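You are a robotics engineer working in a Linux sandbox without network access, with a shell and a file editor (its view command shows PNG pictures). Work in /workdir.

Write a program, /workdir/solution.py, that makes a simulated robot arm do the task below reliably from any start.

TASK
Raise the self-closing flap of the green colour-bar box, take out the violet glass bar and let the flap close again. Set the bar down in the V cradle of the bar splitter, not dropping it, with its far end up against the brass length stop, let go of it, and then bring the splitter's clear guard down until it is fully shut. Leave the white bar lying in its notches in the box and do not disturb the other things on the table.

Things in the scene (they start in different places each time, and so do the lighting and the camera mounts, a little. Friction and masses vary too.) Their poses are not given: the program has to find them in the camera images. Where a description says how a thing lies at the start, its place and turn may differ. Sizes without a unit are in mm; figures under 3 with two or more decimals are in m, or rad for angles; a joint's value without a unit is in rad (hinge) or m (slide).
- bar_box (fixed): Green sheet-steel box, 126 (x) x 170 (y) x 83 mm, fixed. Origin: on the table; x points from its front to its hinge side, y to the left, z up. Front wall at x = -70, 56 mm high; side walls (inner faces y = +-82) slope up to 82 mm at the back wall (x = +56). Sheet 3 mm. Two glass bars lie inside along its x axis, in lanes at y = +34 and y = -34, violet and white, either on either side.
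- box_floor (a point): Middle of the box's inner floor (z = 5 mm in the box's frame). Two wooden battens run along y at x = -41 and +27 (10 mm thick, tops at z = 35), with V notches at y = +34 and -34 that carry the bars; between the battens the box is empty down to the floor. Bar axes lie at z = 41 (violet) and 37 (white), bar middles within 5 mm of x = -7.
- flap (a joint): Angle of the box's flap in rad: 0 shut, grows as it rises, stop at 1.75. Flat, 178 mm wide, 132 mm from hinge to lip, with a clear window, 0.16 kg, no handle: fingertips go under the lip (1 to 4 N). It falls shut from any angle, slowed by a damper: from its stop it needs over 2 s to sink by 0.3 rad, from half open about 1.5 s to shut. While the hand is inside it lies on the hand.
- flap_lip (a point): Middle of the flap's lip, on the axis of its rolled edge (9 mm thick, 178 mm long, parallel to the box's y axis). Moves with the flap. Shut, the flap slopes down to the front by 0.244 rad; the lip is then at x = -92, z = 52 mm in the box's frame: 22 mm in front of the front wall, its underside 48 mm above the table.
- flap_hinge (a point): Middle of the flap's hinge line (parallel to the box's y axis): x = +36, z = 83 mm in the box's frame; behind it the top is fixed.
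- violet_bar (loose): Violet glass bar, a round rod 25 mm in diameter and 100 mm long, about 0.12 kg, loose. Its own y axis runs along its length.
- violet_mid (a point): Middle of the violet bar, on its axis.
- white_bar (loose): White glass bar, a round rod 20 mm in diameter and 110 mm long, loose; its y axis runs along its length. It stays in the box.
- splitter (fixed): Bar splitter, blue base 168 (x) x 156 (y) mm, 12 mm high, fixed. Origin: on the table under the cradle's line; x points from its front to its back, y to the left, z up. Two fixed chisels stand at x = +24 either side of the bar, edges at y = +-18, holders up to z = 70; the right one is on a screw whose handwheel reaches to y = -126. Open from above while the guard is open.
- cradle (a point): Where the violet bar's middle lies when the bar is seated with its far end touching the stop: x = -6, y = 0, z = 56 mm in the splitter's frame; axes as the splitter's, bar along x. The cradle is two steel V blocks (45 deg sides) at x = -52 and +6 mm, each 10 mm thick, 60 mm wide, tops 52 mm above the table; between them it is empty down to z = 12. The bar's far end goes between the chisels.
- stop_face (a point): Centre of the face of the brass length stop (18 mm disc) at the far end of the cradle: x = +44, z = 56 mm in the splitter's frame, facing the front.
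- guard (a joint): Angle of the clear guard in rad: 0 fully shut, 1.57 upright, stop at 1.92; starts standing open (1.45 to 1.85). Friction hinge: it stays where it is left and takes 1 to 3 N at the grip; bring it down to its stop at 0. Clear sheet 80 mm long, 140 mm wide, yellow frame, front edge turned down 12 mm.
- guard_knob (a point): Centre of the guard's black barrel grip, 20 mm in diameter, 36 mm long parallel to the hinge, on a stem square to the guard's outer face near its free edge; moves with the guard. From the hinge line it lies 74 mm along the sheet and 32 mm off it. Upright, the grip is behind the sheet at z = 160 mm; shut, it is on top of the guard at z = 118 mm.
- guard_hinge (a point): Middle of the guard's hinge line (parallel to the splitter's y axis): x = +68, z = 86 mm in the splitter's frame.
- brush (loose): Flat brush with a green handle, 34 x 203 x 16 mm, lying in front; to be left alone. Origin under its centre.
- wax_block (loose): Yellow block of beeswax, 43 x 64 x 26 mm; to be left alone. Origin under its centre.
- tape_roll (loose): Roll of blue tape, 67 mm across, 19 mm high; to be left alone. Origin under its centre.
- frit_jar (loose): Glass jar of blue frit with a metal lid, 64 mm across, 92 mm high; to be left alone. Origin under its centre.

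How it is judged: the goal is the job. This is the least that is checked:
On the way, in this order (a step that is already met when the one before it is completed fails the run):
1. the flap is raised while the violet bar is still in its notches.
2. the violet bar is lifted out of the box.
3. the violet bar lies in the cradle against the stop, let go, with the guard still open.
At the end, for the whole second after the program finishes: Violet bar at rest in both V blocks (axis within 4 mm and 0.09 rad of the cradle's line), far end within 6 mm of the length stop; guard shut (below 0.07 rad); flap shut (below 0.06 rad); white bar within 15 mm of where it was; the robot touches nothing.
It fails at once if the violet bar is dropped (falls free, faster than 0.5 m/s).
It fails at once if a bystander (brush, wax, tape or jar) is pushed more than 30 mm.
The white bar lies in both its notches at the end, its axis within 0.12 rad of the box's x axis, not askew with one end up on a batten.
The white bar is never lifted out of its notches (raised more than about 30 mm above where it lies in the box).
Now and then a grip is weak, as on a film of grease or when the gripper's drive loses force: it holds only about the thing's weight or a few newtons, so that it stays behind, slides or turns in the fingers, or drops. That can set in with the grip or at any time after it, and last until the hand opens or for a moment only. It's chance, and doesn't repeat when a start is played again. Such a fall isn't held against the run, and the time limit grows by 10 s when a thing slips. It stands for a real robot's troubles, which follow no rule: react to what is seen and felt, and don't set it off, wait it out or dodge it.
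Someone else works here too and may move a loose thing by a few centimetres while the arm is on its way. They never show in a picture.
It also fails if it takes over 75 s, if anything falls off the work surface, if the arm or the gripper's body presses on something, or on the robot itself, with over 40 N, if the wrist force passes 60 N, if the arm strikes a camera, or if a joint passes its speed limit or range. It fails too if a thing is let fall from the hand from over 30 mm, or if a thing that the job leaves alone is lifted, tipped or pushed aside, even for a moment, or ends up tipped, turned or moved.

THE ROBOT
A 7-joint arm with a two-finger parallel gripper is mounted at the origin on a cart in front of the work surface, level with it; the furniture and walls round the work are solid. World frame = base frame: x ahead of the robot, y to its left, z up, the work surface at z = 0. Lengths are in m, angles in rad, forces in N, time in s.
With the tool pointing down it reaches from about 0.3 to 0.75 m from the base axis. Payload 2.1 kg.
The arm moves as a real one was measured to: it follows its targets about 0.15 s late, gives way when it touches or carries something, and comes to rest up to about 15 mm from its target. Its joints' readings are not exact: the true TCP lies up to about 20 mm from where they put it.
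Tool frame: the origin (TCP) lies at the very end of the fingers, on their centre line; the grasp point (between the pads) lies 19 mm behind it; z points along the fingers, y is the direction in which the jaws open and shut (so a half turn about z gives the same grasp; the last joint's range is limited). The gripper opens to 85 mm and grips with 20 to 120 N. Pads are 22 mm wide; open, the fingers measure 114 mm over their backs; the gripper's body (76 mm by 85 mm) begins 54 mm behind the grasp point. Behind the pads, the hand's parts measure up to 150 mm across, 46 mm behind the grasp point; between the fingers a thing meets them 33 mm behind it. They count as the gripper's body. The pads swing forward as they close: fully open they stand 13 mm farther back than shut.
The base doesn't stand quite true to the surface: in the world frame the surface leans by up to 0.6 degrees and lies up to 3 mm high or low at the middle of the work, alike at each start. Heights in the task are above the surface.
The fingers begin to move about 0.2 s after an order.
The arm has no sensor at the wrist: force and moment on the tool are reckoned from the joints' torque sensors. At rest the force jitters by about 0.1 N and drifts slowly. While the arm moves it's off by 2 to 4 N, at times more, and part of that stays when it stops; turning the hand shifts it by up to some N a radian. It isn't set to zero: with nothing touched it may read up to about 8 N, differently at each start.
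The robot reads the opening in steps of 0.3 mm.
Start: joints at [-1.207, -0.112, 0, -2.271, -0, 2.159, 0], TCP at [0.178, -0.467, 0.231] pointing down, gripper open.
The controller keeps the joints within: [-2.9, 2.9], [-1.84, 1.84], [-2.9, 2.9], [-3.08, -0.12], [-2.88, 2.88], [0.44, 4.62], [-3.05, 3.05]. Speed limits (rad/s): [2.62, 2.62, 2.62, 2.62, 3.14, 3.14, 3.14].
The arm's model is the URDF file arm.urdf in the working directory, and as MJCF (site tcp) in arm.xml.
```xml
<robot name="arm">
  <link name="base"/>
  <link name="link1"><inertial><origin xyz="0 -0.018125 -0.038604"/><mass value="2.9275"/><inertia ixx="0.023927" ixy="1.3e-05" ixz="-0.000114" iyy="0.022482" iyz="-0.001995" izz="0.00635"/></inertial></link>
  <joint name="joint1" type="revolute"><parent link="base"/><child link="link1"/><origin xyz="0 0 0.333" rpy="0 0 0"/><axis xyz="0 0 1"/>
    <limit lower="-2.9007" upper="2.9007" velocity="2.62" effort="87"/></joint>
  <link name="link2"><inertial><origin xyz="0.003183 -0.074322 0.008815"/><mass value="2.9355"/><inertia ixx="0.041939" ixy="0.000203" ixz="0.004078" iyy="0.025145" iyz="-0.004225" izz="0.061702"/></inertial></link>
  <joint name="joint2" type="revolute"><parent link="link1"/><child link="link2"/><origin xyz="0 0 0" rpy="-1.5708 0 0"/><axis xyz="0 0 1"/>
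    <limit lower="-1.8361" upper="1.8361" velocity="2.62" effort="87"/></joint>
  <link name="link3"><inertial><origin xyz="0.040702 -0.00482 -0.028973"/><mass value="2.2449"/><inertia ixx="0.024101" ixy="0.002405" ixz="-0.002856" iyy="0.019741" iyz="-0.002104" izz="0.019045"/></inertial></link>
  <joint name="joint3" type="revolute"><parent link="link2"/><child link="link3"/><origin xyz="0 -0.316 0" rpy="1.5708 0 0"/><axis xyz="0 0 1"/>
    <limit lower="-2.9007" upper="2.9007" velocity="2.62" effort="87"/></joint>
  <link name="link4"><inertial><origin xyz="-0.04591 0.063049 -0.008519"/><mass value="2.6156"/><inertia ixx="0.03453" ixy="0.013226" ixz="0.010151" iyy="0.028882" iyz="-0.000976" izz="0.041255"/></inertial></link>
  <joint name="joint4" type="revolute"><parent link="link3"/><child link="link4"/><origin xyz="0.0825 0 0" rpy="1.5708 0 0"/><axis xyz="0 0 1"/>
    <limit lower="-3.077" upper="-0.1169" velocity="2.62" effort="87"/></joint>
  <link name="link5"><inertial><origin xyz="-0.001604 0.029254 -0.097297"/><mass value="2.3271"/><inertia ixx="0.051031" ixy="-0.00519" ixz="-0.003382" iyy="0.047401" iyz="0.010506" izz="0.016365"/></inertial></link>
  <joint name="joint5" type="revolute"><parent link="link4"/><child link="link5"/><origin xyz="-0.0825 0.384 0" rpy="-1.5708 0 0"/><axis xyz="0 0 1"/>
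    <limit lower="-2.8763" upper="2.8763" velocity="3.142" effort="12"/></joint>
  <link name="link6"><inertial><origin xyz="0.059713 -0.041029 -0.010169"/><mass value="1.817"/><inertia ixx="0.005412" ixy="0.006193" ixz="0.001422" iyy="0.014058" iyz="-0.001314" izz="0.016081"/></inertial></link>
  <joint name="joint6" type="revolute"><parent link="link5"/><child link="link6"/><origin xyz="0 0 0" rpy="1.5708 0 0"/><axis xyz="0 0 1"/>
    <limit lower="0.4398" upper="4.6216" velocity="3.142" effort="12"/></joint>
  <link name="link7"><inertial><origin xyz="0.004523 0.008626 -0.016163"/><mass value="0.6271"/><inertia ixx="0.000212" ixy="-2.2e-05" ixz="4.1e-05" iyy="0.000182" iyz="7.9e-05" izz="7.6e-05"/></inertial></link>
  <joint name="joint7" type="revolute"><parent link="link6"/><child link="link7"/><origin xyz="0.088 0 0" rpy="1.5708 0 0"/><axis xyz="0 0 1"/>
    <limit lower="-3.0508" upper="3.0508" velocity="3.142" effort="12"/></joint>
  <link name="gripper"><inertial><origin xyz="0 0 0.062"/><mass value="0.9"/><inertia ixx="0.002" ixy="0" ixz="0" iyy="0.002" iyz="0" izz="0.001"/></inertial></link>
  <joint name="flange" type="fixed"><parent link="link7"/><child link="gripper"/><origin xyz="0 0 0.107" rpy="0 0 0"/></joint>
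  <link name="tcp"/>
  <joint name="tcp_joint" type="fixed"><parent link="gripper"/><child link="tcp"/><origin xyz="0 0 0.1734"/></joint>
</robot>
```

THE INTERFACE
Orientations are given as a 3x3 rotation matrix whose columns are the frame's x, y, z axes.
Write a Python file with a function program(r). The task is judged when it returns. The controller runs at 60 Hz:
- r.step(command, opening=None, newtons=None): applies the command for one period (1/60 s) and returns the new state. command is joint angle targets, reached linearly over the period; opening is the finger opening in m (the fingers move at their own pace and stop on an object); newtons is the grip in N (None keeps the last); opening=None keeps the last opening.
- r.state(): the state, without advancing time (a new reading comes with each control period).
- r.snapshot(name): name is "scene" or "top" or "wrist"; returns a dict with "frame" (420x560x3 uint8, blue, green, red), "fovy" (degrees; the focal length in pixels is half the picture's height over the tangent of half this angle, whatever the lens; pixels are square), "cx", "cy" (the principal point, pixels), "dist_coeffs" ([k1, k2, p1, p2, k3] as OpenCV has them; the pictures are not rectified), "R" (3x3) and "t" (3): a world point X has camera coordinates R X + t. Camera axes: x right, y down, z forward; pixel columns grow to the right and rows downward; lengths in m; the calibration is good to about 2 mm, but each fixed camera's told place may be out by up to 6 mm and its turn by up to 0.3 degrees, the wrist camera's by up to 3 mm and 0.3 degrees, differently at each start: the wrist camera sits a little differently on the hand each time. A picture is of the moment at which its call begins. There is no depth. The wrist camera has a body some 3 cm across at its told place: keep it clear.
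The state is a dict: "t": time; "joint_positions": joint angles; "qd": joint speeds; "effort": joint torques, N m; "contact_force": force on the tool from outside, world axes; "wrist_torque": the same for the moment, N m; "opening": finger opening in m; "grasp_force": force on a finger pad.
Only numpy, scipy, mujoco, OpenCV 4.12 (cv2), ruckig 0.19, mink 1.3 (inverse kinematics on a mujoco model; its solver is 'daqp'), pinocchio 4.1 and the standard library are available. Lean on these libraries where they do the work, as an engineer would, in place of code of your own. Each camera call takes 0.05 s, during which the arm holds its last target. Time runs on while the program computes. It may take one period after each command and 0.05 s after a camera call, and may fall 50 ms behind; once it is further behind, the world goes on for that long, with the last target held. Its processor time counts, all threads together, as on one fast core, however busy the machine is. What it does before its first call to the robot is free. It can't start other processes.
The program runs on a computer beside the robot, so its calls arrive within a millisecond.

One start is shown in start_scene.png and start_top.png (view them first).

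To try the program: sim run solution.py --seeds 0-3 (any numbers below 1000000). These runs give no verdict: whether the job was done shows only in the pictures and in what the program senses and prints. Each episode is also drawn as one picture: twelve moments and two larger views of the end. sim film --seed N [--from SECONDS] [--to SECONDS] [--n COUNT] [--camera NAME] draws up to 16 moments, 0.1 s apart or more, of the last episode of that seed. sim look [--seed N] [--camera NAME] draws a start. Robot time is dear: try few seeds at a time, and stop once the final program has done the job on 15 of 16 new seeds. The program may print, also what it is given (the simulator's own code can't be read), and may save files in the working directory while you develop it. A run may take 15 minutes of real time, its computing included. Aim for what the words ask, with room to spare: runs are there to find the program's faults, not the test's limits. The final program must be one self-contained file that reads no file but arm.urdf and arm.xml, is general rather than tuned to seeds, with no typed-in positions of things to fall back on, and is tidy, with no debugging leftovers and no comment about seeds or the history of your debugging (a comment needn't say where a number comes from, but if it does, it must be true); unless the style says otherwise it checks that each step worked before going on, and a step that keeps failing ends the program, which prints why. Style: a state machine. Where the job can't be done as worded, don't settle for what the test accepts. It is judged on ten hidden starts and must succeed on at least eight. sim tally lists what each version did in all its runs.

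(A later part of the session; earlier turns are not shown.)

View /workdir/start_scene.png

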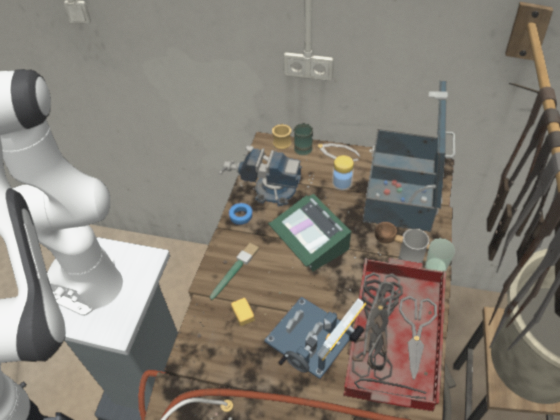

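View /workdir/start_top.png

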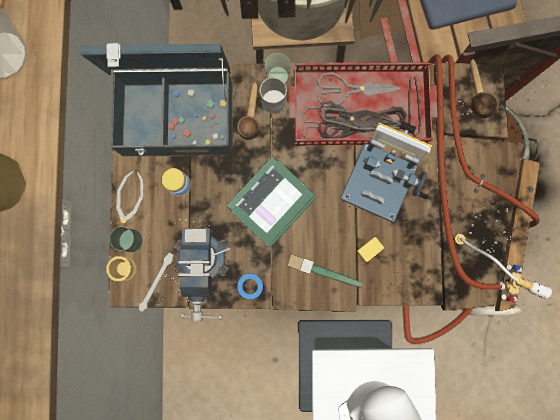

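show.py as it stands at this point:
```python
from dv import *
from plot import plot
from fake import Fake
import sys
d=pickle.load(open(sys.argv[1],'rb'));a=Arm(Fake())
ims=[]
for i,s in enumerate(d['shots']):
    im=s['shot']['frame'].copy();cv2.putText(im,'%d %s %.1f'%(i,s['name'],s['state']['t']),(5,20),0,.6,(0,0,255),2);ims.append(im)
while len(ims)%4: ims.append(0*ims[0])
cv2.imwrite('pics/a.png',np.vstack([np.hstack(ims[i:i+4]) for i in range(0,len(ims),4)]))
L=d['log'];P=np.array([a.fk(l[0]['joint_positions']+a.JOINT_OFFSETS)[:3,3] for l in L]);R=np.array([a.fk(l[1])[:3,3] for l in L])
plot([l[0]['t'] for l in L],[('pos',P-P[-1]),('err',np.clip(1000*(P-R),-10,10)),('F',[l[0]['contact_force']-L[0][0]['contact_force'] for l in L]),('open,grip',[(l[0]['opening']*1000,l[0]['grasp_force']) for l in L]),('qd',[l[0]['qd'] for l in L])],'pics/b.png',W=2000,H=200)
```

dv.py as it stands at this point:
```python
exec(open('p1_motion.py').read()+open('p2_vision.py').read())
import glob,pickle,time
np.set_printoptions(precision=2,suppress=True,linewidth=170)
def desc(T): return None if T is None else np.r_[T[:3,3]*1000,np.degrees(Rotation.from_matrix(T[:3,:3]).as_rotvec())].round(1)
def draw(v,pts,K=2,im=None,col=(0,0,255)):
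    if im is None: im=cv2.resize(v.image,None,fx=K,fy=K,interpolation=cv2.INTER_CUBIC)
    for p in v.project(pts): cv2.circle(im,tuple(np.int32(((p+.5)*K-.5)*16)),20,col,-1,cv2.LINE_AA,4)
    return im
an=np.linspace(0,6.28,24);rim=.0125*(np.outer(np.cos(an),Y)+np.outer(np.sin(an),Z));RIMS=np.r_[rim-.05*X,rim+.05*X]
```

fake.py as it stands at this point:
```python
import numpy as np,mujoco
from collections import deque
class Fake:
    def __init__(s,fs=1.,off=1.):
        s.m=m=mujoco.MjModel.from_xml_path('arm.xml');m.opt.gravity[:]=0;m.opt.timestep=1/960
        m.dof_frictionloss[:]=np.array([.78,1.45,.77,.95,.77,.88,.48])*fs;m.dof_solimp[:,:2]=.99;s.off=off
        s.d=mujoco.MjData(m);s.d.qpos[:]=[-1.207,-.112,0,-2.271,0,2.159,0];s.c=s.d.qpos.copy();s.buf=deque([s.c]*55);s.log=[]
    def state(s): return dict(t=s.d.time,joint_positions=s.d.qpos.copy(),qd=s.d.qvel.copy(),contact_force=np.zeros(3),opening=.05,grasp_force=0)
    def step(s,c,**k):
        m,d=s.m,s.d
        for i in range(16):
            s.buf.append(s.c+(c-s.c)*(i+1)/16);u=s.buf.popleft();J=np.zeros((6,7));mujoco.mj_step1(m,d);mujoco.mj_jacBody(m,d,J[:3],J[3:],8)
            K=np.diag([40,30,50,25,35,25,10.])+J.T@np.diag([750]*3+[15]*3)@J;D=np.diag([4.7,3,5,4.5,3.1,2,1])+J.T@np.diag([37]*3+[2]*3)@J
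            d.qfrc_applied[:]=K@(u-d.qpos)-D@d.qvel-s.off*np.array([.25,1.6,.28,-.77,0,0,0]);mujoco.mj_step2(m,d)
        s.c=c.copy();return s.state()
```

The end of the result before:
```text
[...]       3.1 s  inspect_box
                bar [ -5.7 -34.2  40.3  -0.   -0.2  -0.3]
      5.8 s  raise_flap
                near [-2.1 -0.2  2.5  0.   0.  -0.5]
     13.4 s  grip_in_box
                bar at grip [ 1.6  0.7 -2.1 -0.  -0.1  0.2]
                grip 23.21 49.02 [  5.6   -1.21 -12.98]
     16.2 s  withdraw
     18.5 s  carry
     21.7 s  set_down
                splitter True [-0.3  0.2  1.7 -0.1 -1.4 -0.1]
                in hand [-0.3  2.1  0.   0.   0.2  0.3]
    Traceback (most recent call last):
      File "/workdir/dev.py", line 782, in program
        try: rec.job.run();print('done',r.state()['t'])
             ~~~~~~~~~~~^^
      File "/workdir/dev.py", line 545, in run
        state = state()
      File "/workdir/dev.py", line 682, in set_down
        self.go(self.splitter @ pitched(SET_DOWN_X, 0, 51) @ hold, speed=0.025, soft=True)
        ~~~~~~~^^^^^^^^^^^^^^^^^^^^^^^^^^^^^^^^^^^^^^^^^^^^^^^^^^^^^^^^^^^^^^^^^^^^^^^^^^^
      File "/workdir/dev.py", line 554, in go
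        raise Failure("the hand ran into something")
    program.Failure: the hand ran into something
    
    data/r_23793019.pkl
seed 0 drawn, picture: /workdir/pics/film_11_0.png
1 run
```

```bash
cd /workdir; python3 show.py data/r_23793019.pkl; sim film --seed 0 --from 9 --to 20 --n 16
```

View /workdir/pics/a.png

View /workdir/pics/b.png

View /workdir/pics/film_11_0.png

```text
picture: /workdir/pics/part_0_0.png
```

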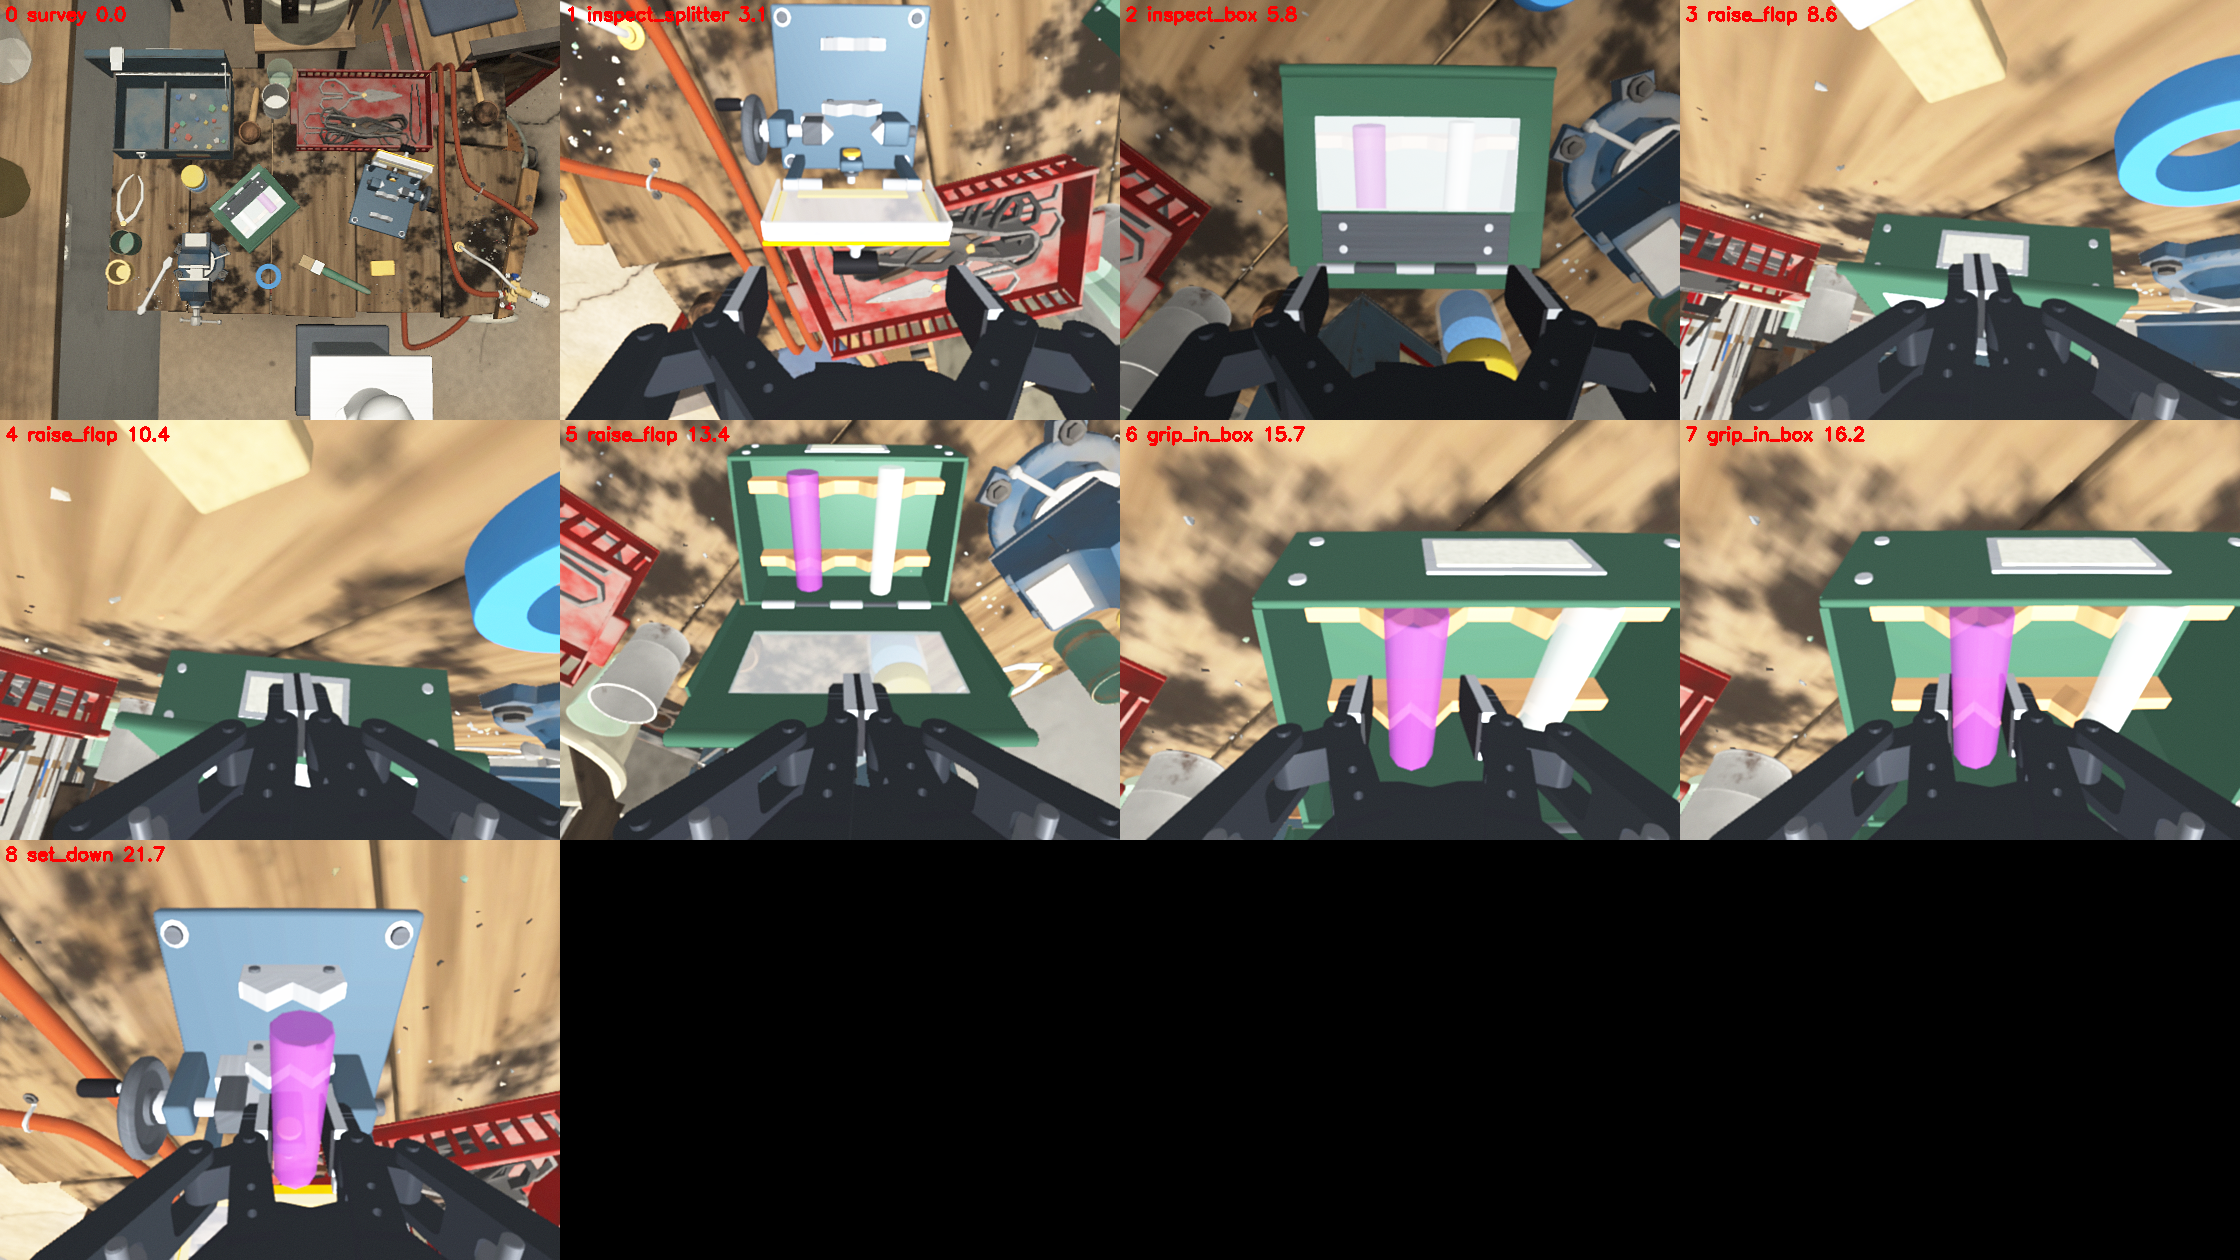

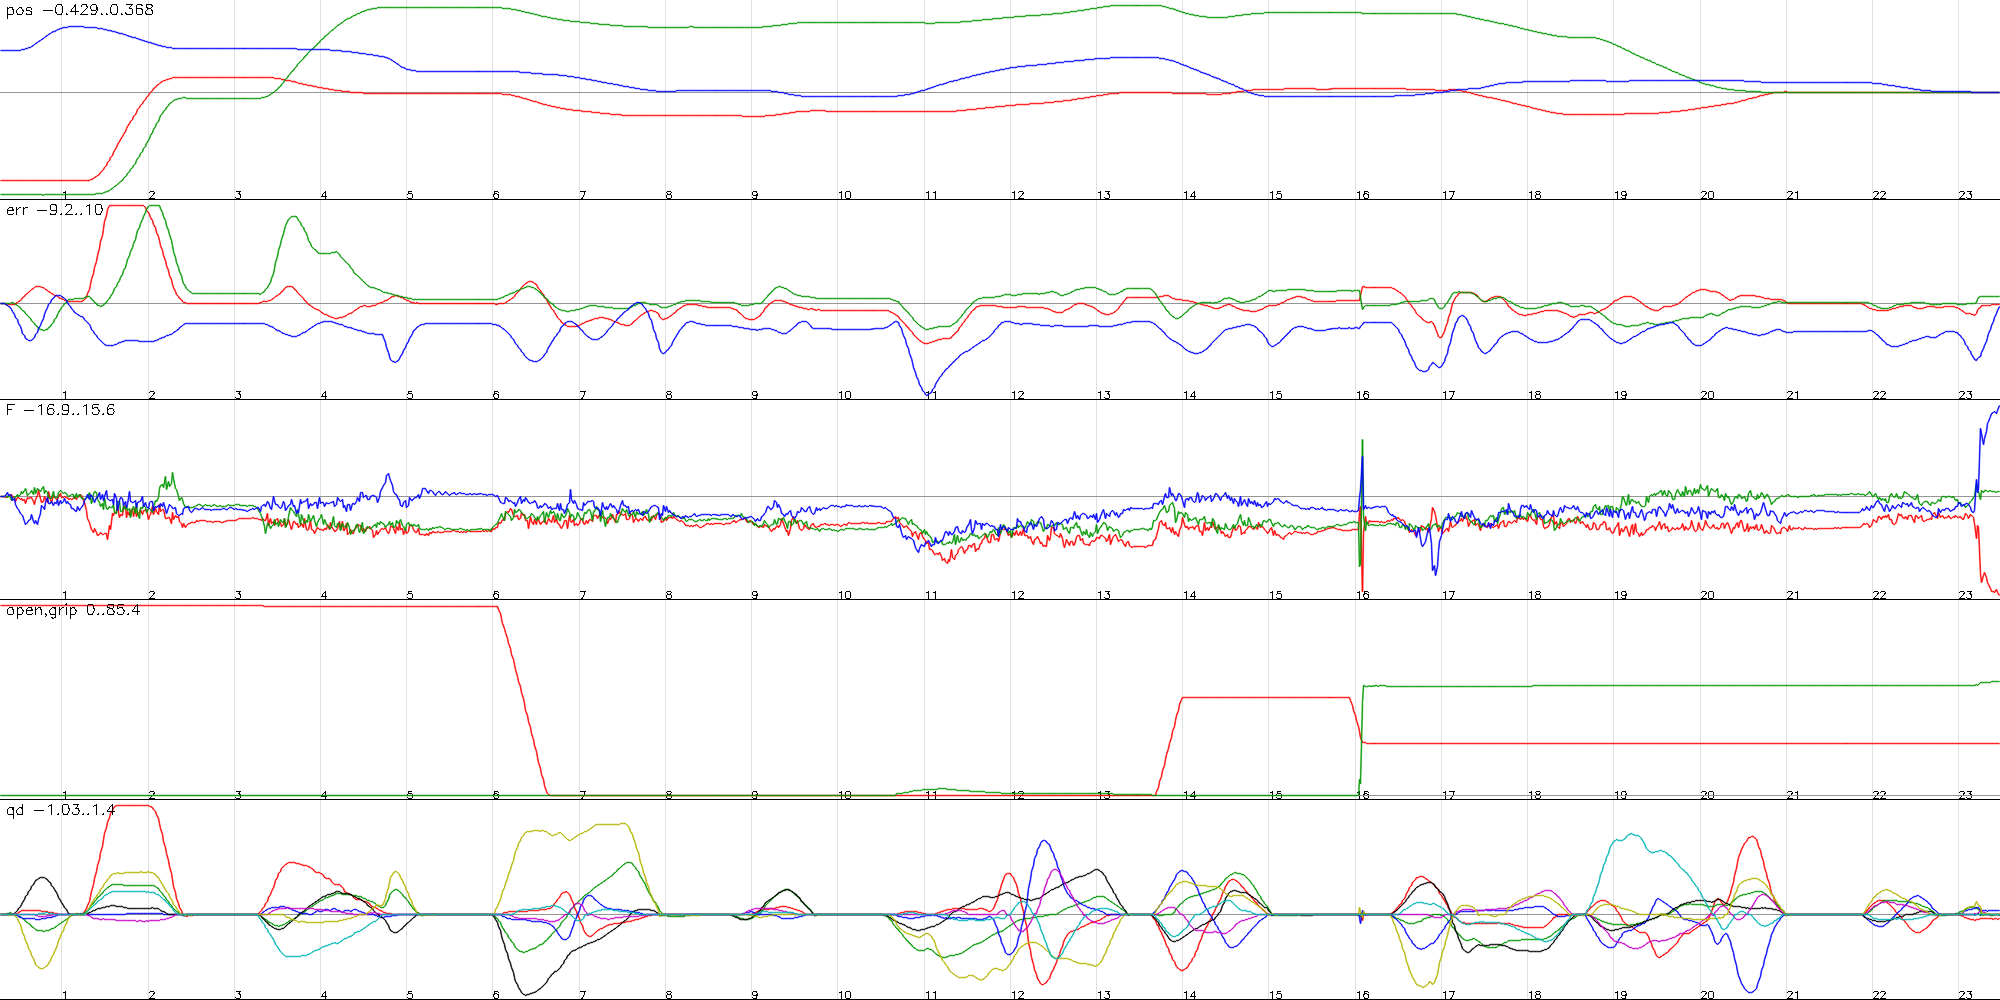

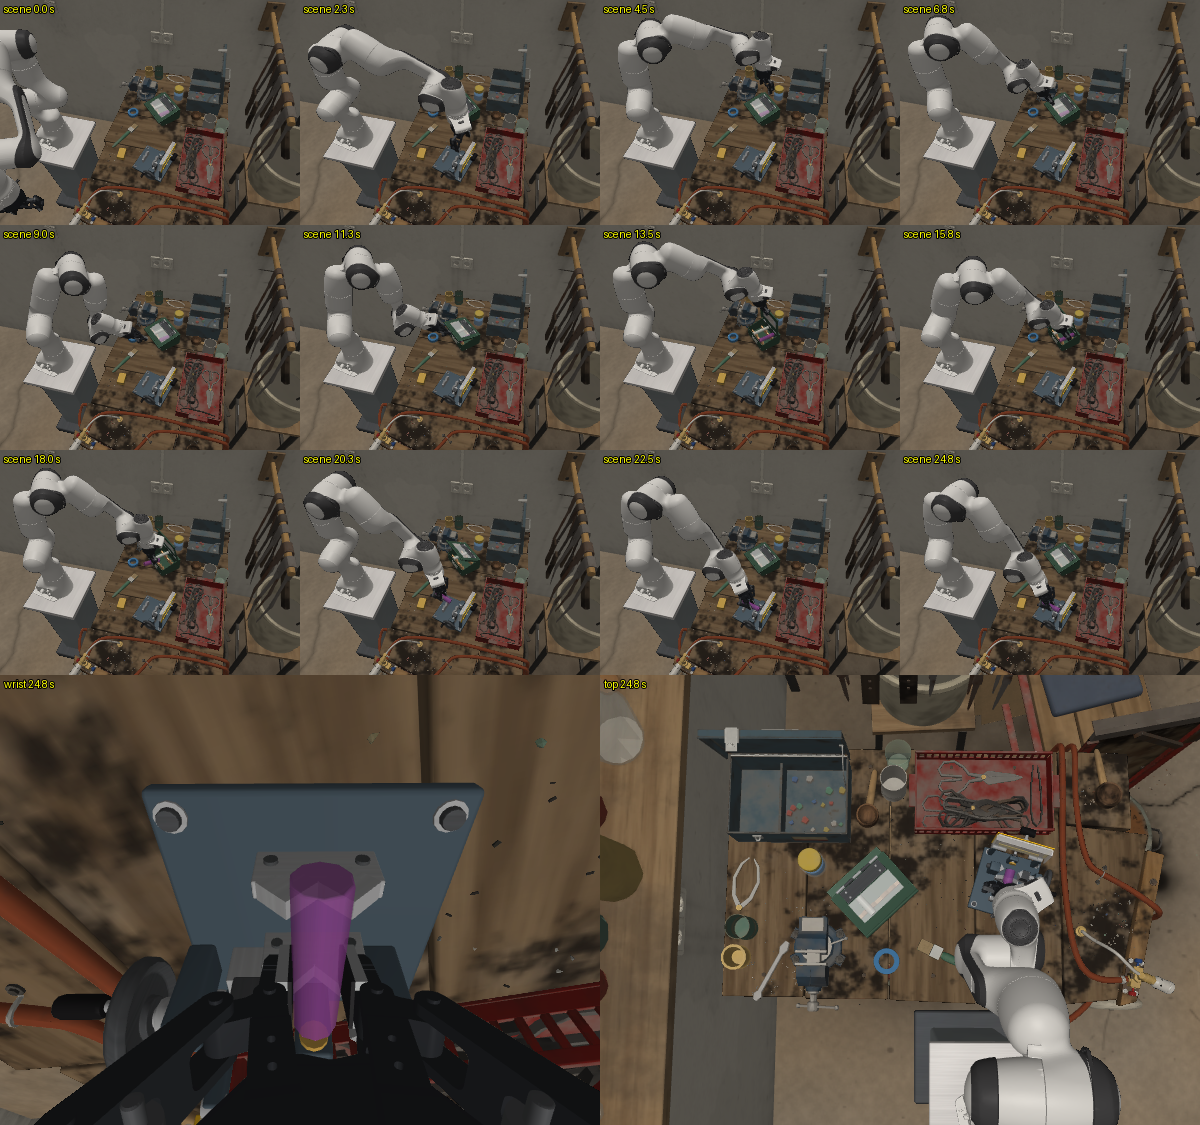

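```bash
cd /workdir; sim film --seed 0 --from 15 --to 17.8 --n 8; python3 - <<'E'
from dv import *
from fake import Fake
d=pickle.load(open('data/r_23793019.pkl','rb'));a=Arm(Fake());B=d['box']
for s,ref,c in d['log']:
    if 15.9<s['t']<16.1 or 16.5<s['t']<17.15:
        T=local(B,a.fk(s['joint_positions']+a.JOINT_OFFSETS));F=B[:3,:3].T@s['contact_force']
        print(round(s['t'],2),(T[:3,3]-.012*T[:3,2])*1000,np.degrees(np.arcsin(T[0,2])).round(1),F,B[:3,:3].T@s['wrist_torque'],round(s['opening']*1000,1))
E
```

View /workdir/pics/part_0_0.png

```text
picture: /workdir/pics/part_1_0.png
15.92 [ -4.54 -33.45  37.85] 22.3 [-4.38  0.89 -6.38] [-0.07  1.7   0.27] 44.0
15.93 [ -4.53 -33.45  37.85] 22.3 [-4.19  1.03 -6.51] [-0.07  1.7   0.28] 44.0
15.95 [ -4.54 -33.44  37.85] 22.3 [-4.21  1.09 -6.54] [-0.06  1.69  0.27] 42.6
15.97 [ -4.54 -33.45  37.85] 22.3 [-4.07  1.   -6.48] [-0.08  1.67  0.27] 40.4
15.98 [ -4.53 -33.44  37.85] 22.3 [-3.99  1.04 -6.52] [-0.07  1.67  0.27] 38.2
16.0 [ -4.53 -33.45  37.85] 22.3 [-4.12  0.98 -6.55] [-0.06  1.69  0.27] 35.8
16.02 [ -4.53 -33.44  37.85] 22.3 [-4.14  1.05 -6.54] [-0.07  1.67  0.27] 33.3
16.03 [ -4.53 -33.44  37.85] 22.3 [-4.08  0.97 -6.48] [-0.07  1.66  0.27] 30.8
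16.05 [ -4.54 -33.45  37.85] 22.3 [-7.22 -6.59 -4.22] [-2.91  2.3  -0.84] 28.4
16.07 [ -4.6  -34.32  37.99] 22.4 [-6.07 -6.77 -2.73] [-2.44  1.95 -0.69] 25.9
16.08 [ -4.75 -35.75  38.25] 22.4 [-2.   18.53  2.8 ] [ 6.37 -0.33  2.84] 23.5
16.52 [ -4.87 -34.9   39.28] 21.9 [-3.45 -0.86 -8.28] [-0.54  1.57  0.  ] 23.2
16.53 [ -4.92 -34.79  39.54] 21.7 [-3.62 -0.69 -8.38] [-0.48  1.58  0.02] 23.2
16.55 [ -5.   -34.65  39.82] 21.5 [-3.12 -0.47 -8.58] [-0.44  1.48  0.  ] 23.2
16.57 [ -5.11 -34.53  40.11] 21.2 [-3.59 -0.43 -8.99] [-0.44  1.58  0.03] 23.2
16.58 [ -5.23 -34.4   40.44] 21.0 [-4.25 -0.47 -9.16] [-0.42  1.68  0.06] 23.2
16.6 [ -5.36 -34.27  40.79] 20.7 [-3.96  0.12 -8.99] [-0.3   1.61  0.09] 23.2
16.62 [ -5.51 -34.15  41.18] 20.3 [-5.08  0.07 -9.34] [-0.3   1.81  0.15] 23.2
16.63 [ -5.66 -34.01  41.6 ] 19.9 [-4.69  1.17 -9.8 ] [-0.13  1.77  0.21] 23.2
16.65 [ -5.82 -33.88  42.04] 19.5 [-4.4   0.61 -9.92] [-0.21  1.73  0.16] 23.2
16.67 [ -5.99 -33.74  42.51] 19.1 [ -4.84   0.39 -10.05] [-0.23  1.81  0.18] 23.2
16.68 [ -6.15 -33.6   43.02] 18.6 [-5.48  0.31 -9.89] [-0.22  1.89  0.18] 23.2
16.7 [ -6.3  -33.46  43.55] 18.1 [-5.28  1.3  -9.78] [-0.04  1.84  0.26] 23.2
16.72 [ -6.44 -33.33  44.12] 17.6 [ -5.1    0.86 -11.06] [-0.2   1.89  0.23] 23.2
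16.73 [ -6.56 -33.21  44.73] 17.1 [-4.91  0.32 -9.23] [-0.2   1.74  0.19] 23.2
16.75 [ -6.64 -33.1   45.39] 16.7 [ -5.09   0.8  -10.2 ] [-0.17  1.79  0.22] 23.2
16.77 [ -6.7  -33.    46.08] 16.2 [ -4.26  -0.07 -12.23] [-0.32  1.8   0.17] 23.2
16.78 [ -6.78 -32.9   46.74] 15.6 [ -4.7  -0.4 -12.5] [-0.39  1.87  0.16] 23.2
16.8 [ -6.86 -32.8   47.4 ] 15.1 [ -4.48  -0.03 -12.  ] [-0.33  1.8   0.17] 23.2
16.82 [ -6.9  -32.71  48.08] 14.6 [ -4.8    0.14 -11.71] [-0.29  1.81  0.21] 23.2
16.83 [ -6.93 -32.63  48.77] 14.1 [ -4.37   0.53 -10.26] [-0.17  1.63  0.19] 23.2
16.85 [ -6.93 -32.56  49.5 ] 13.7 [-4.72  1.18 -9.69] [-0.05  1.62  0.24] 23.2
16.87 [ -6.86 -32.53  50.3 ] 13.2 [-4.99 -0.22 -9.35] [-0.27  1.63  0.17] 23.2
16.88 [ -6.76 -32.52  51.15] 12.8 [ -3.37  -1.08 -12.13] [-0.4   1.59  0.15] 23.2
16.9 [ -6.84 -32.45  51.86] 12.3 [ -1.77  -2.06 -16.69] [-0.54  1.71  0.06] 23.2
16.92 [ -7.12 -32.38  52.33] 11.8 [ -2.14  -1.32 -15.81] [-0.45  1.62  0.11] 23.2
16.93 [ -7.51 -32.33  52.75] 11.3 [ -2.49  -0.77 -17.61] [-0.39  1.78  0.18] 23.2
16.95 [ -7.98 -32.27  53.11] 10.8 [ -4.3    0.02 -15.92] [-0.29  1.87  0.24] 23.2
16.97 [ -8.33 -32.23  53.55] 10.4 [ -4.78   0.78 -13.4 ] [-0.13  1.75  0.26] 23.2
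16.98 [ -8.5  -32.23  54.08] 10.0 [ -4.18   0.33 -11.75] [-0.19  1.55  0.2 ] 23.2
17.0 [ -8.48 -32.27  54.73] 9.7 [ -4.77   0.11 -10.64] [-0.24  1.55  0.21] 23.2
17.02 [ -8.29 -32.36  55.5 ] 9.5 [-4.74  1.2  -9.67] [-0.05  1.5   0.25] 23.2
17.03 [ -8.02 -32.47  56.36] 9.3 [-4.11  1.58 -8.17] [0.06 1.31 0.24] 23.2
17.05 [ -7.7  -32.61  57.3 ] 9.1 [-3.53  1.58 -8.03] [0.06 1.22 0.23] 23.2
17.07 [ -7.36 -32.77  58.31] 9.0 [-3.49  1.46 -7.95] [0.03 1.21 0.24] 23.2
17.08 [ -7.06 -32.94  59.37] 9.0 [-3.69  1.79 -6.99] [0.11 1.23 0.28] 23.2
17.1 [ -6.86 -33.13  60.42] 8.9 [-2.63  0.64 -8.32] [-0.15  1.2   0.24] 23.2
17.12 [ -6.8  -33.32  61.49] 9.0 [-3.38  1.03 -7.82] [-0.08  1.22  0.25] 23.2
17.13 [ -6.91 -33.46  62.51] 9.0 [-3.54  1.07 -7.38] [-0.04  1.23  0.28] 23.2
```

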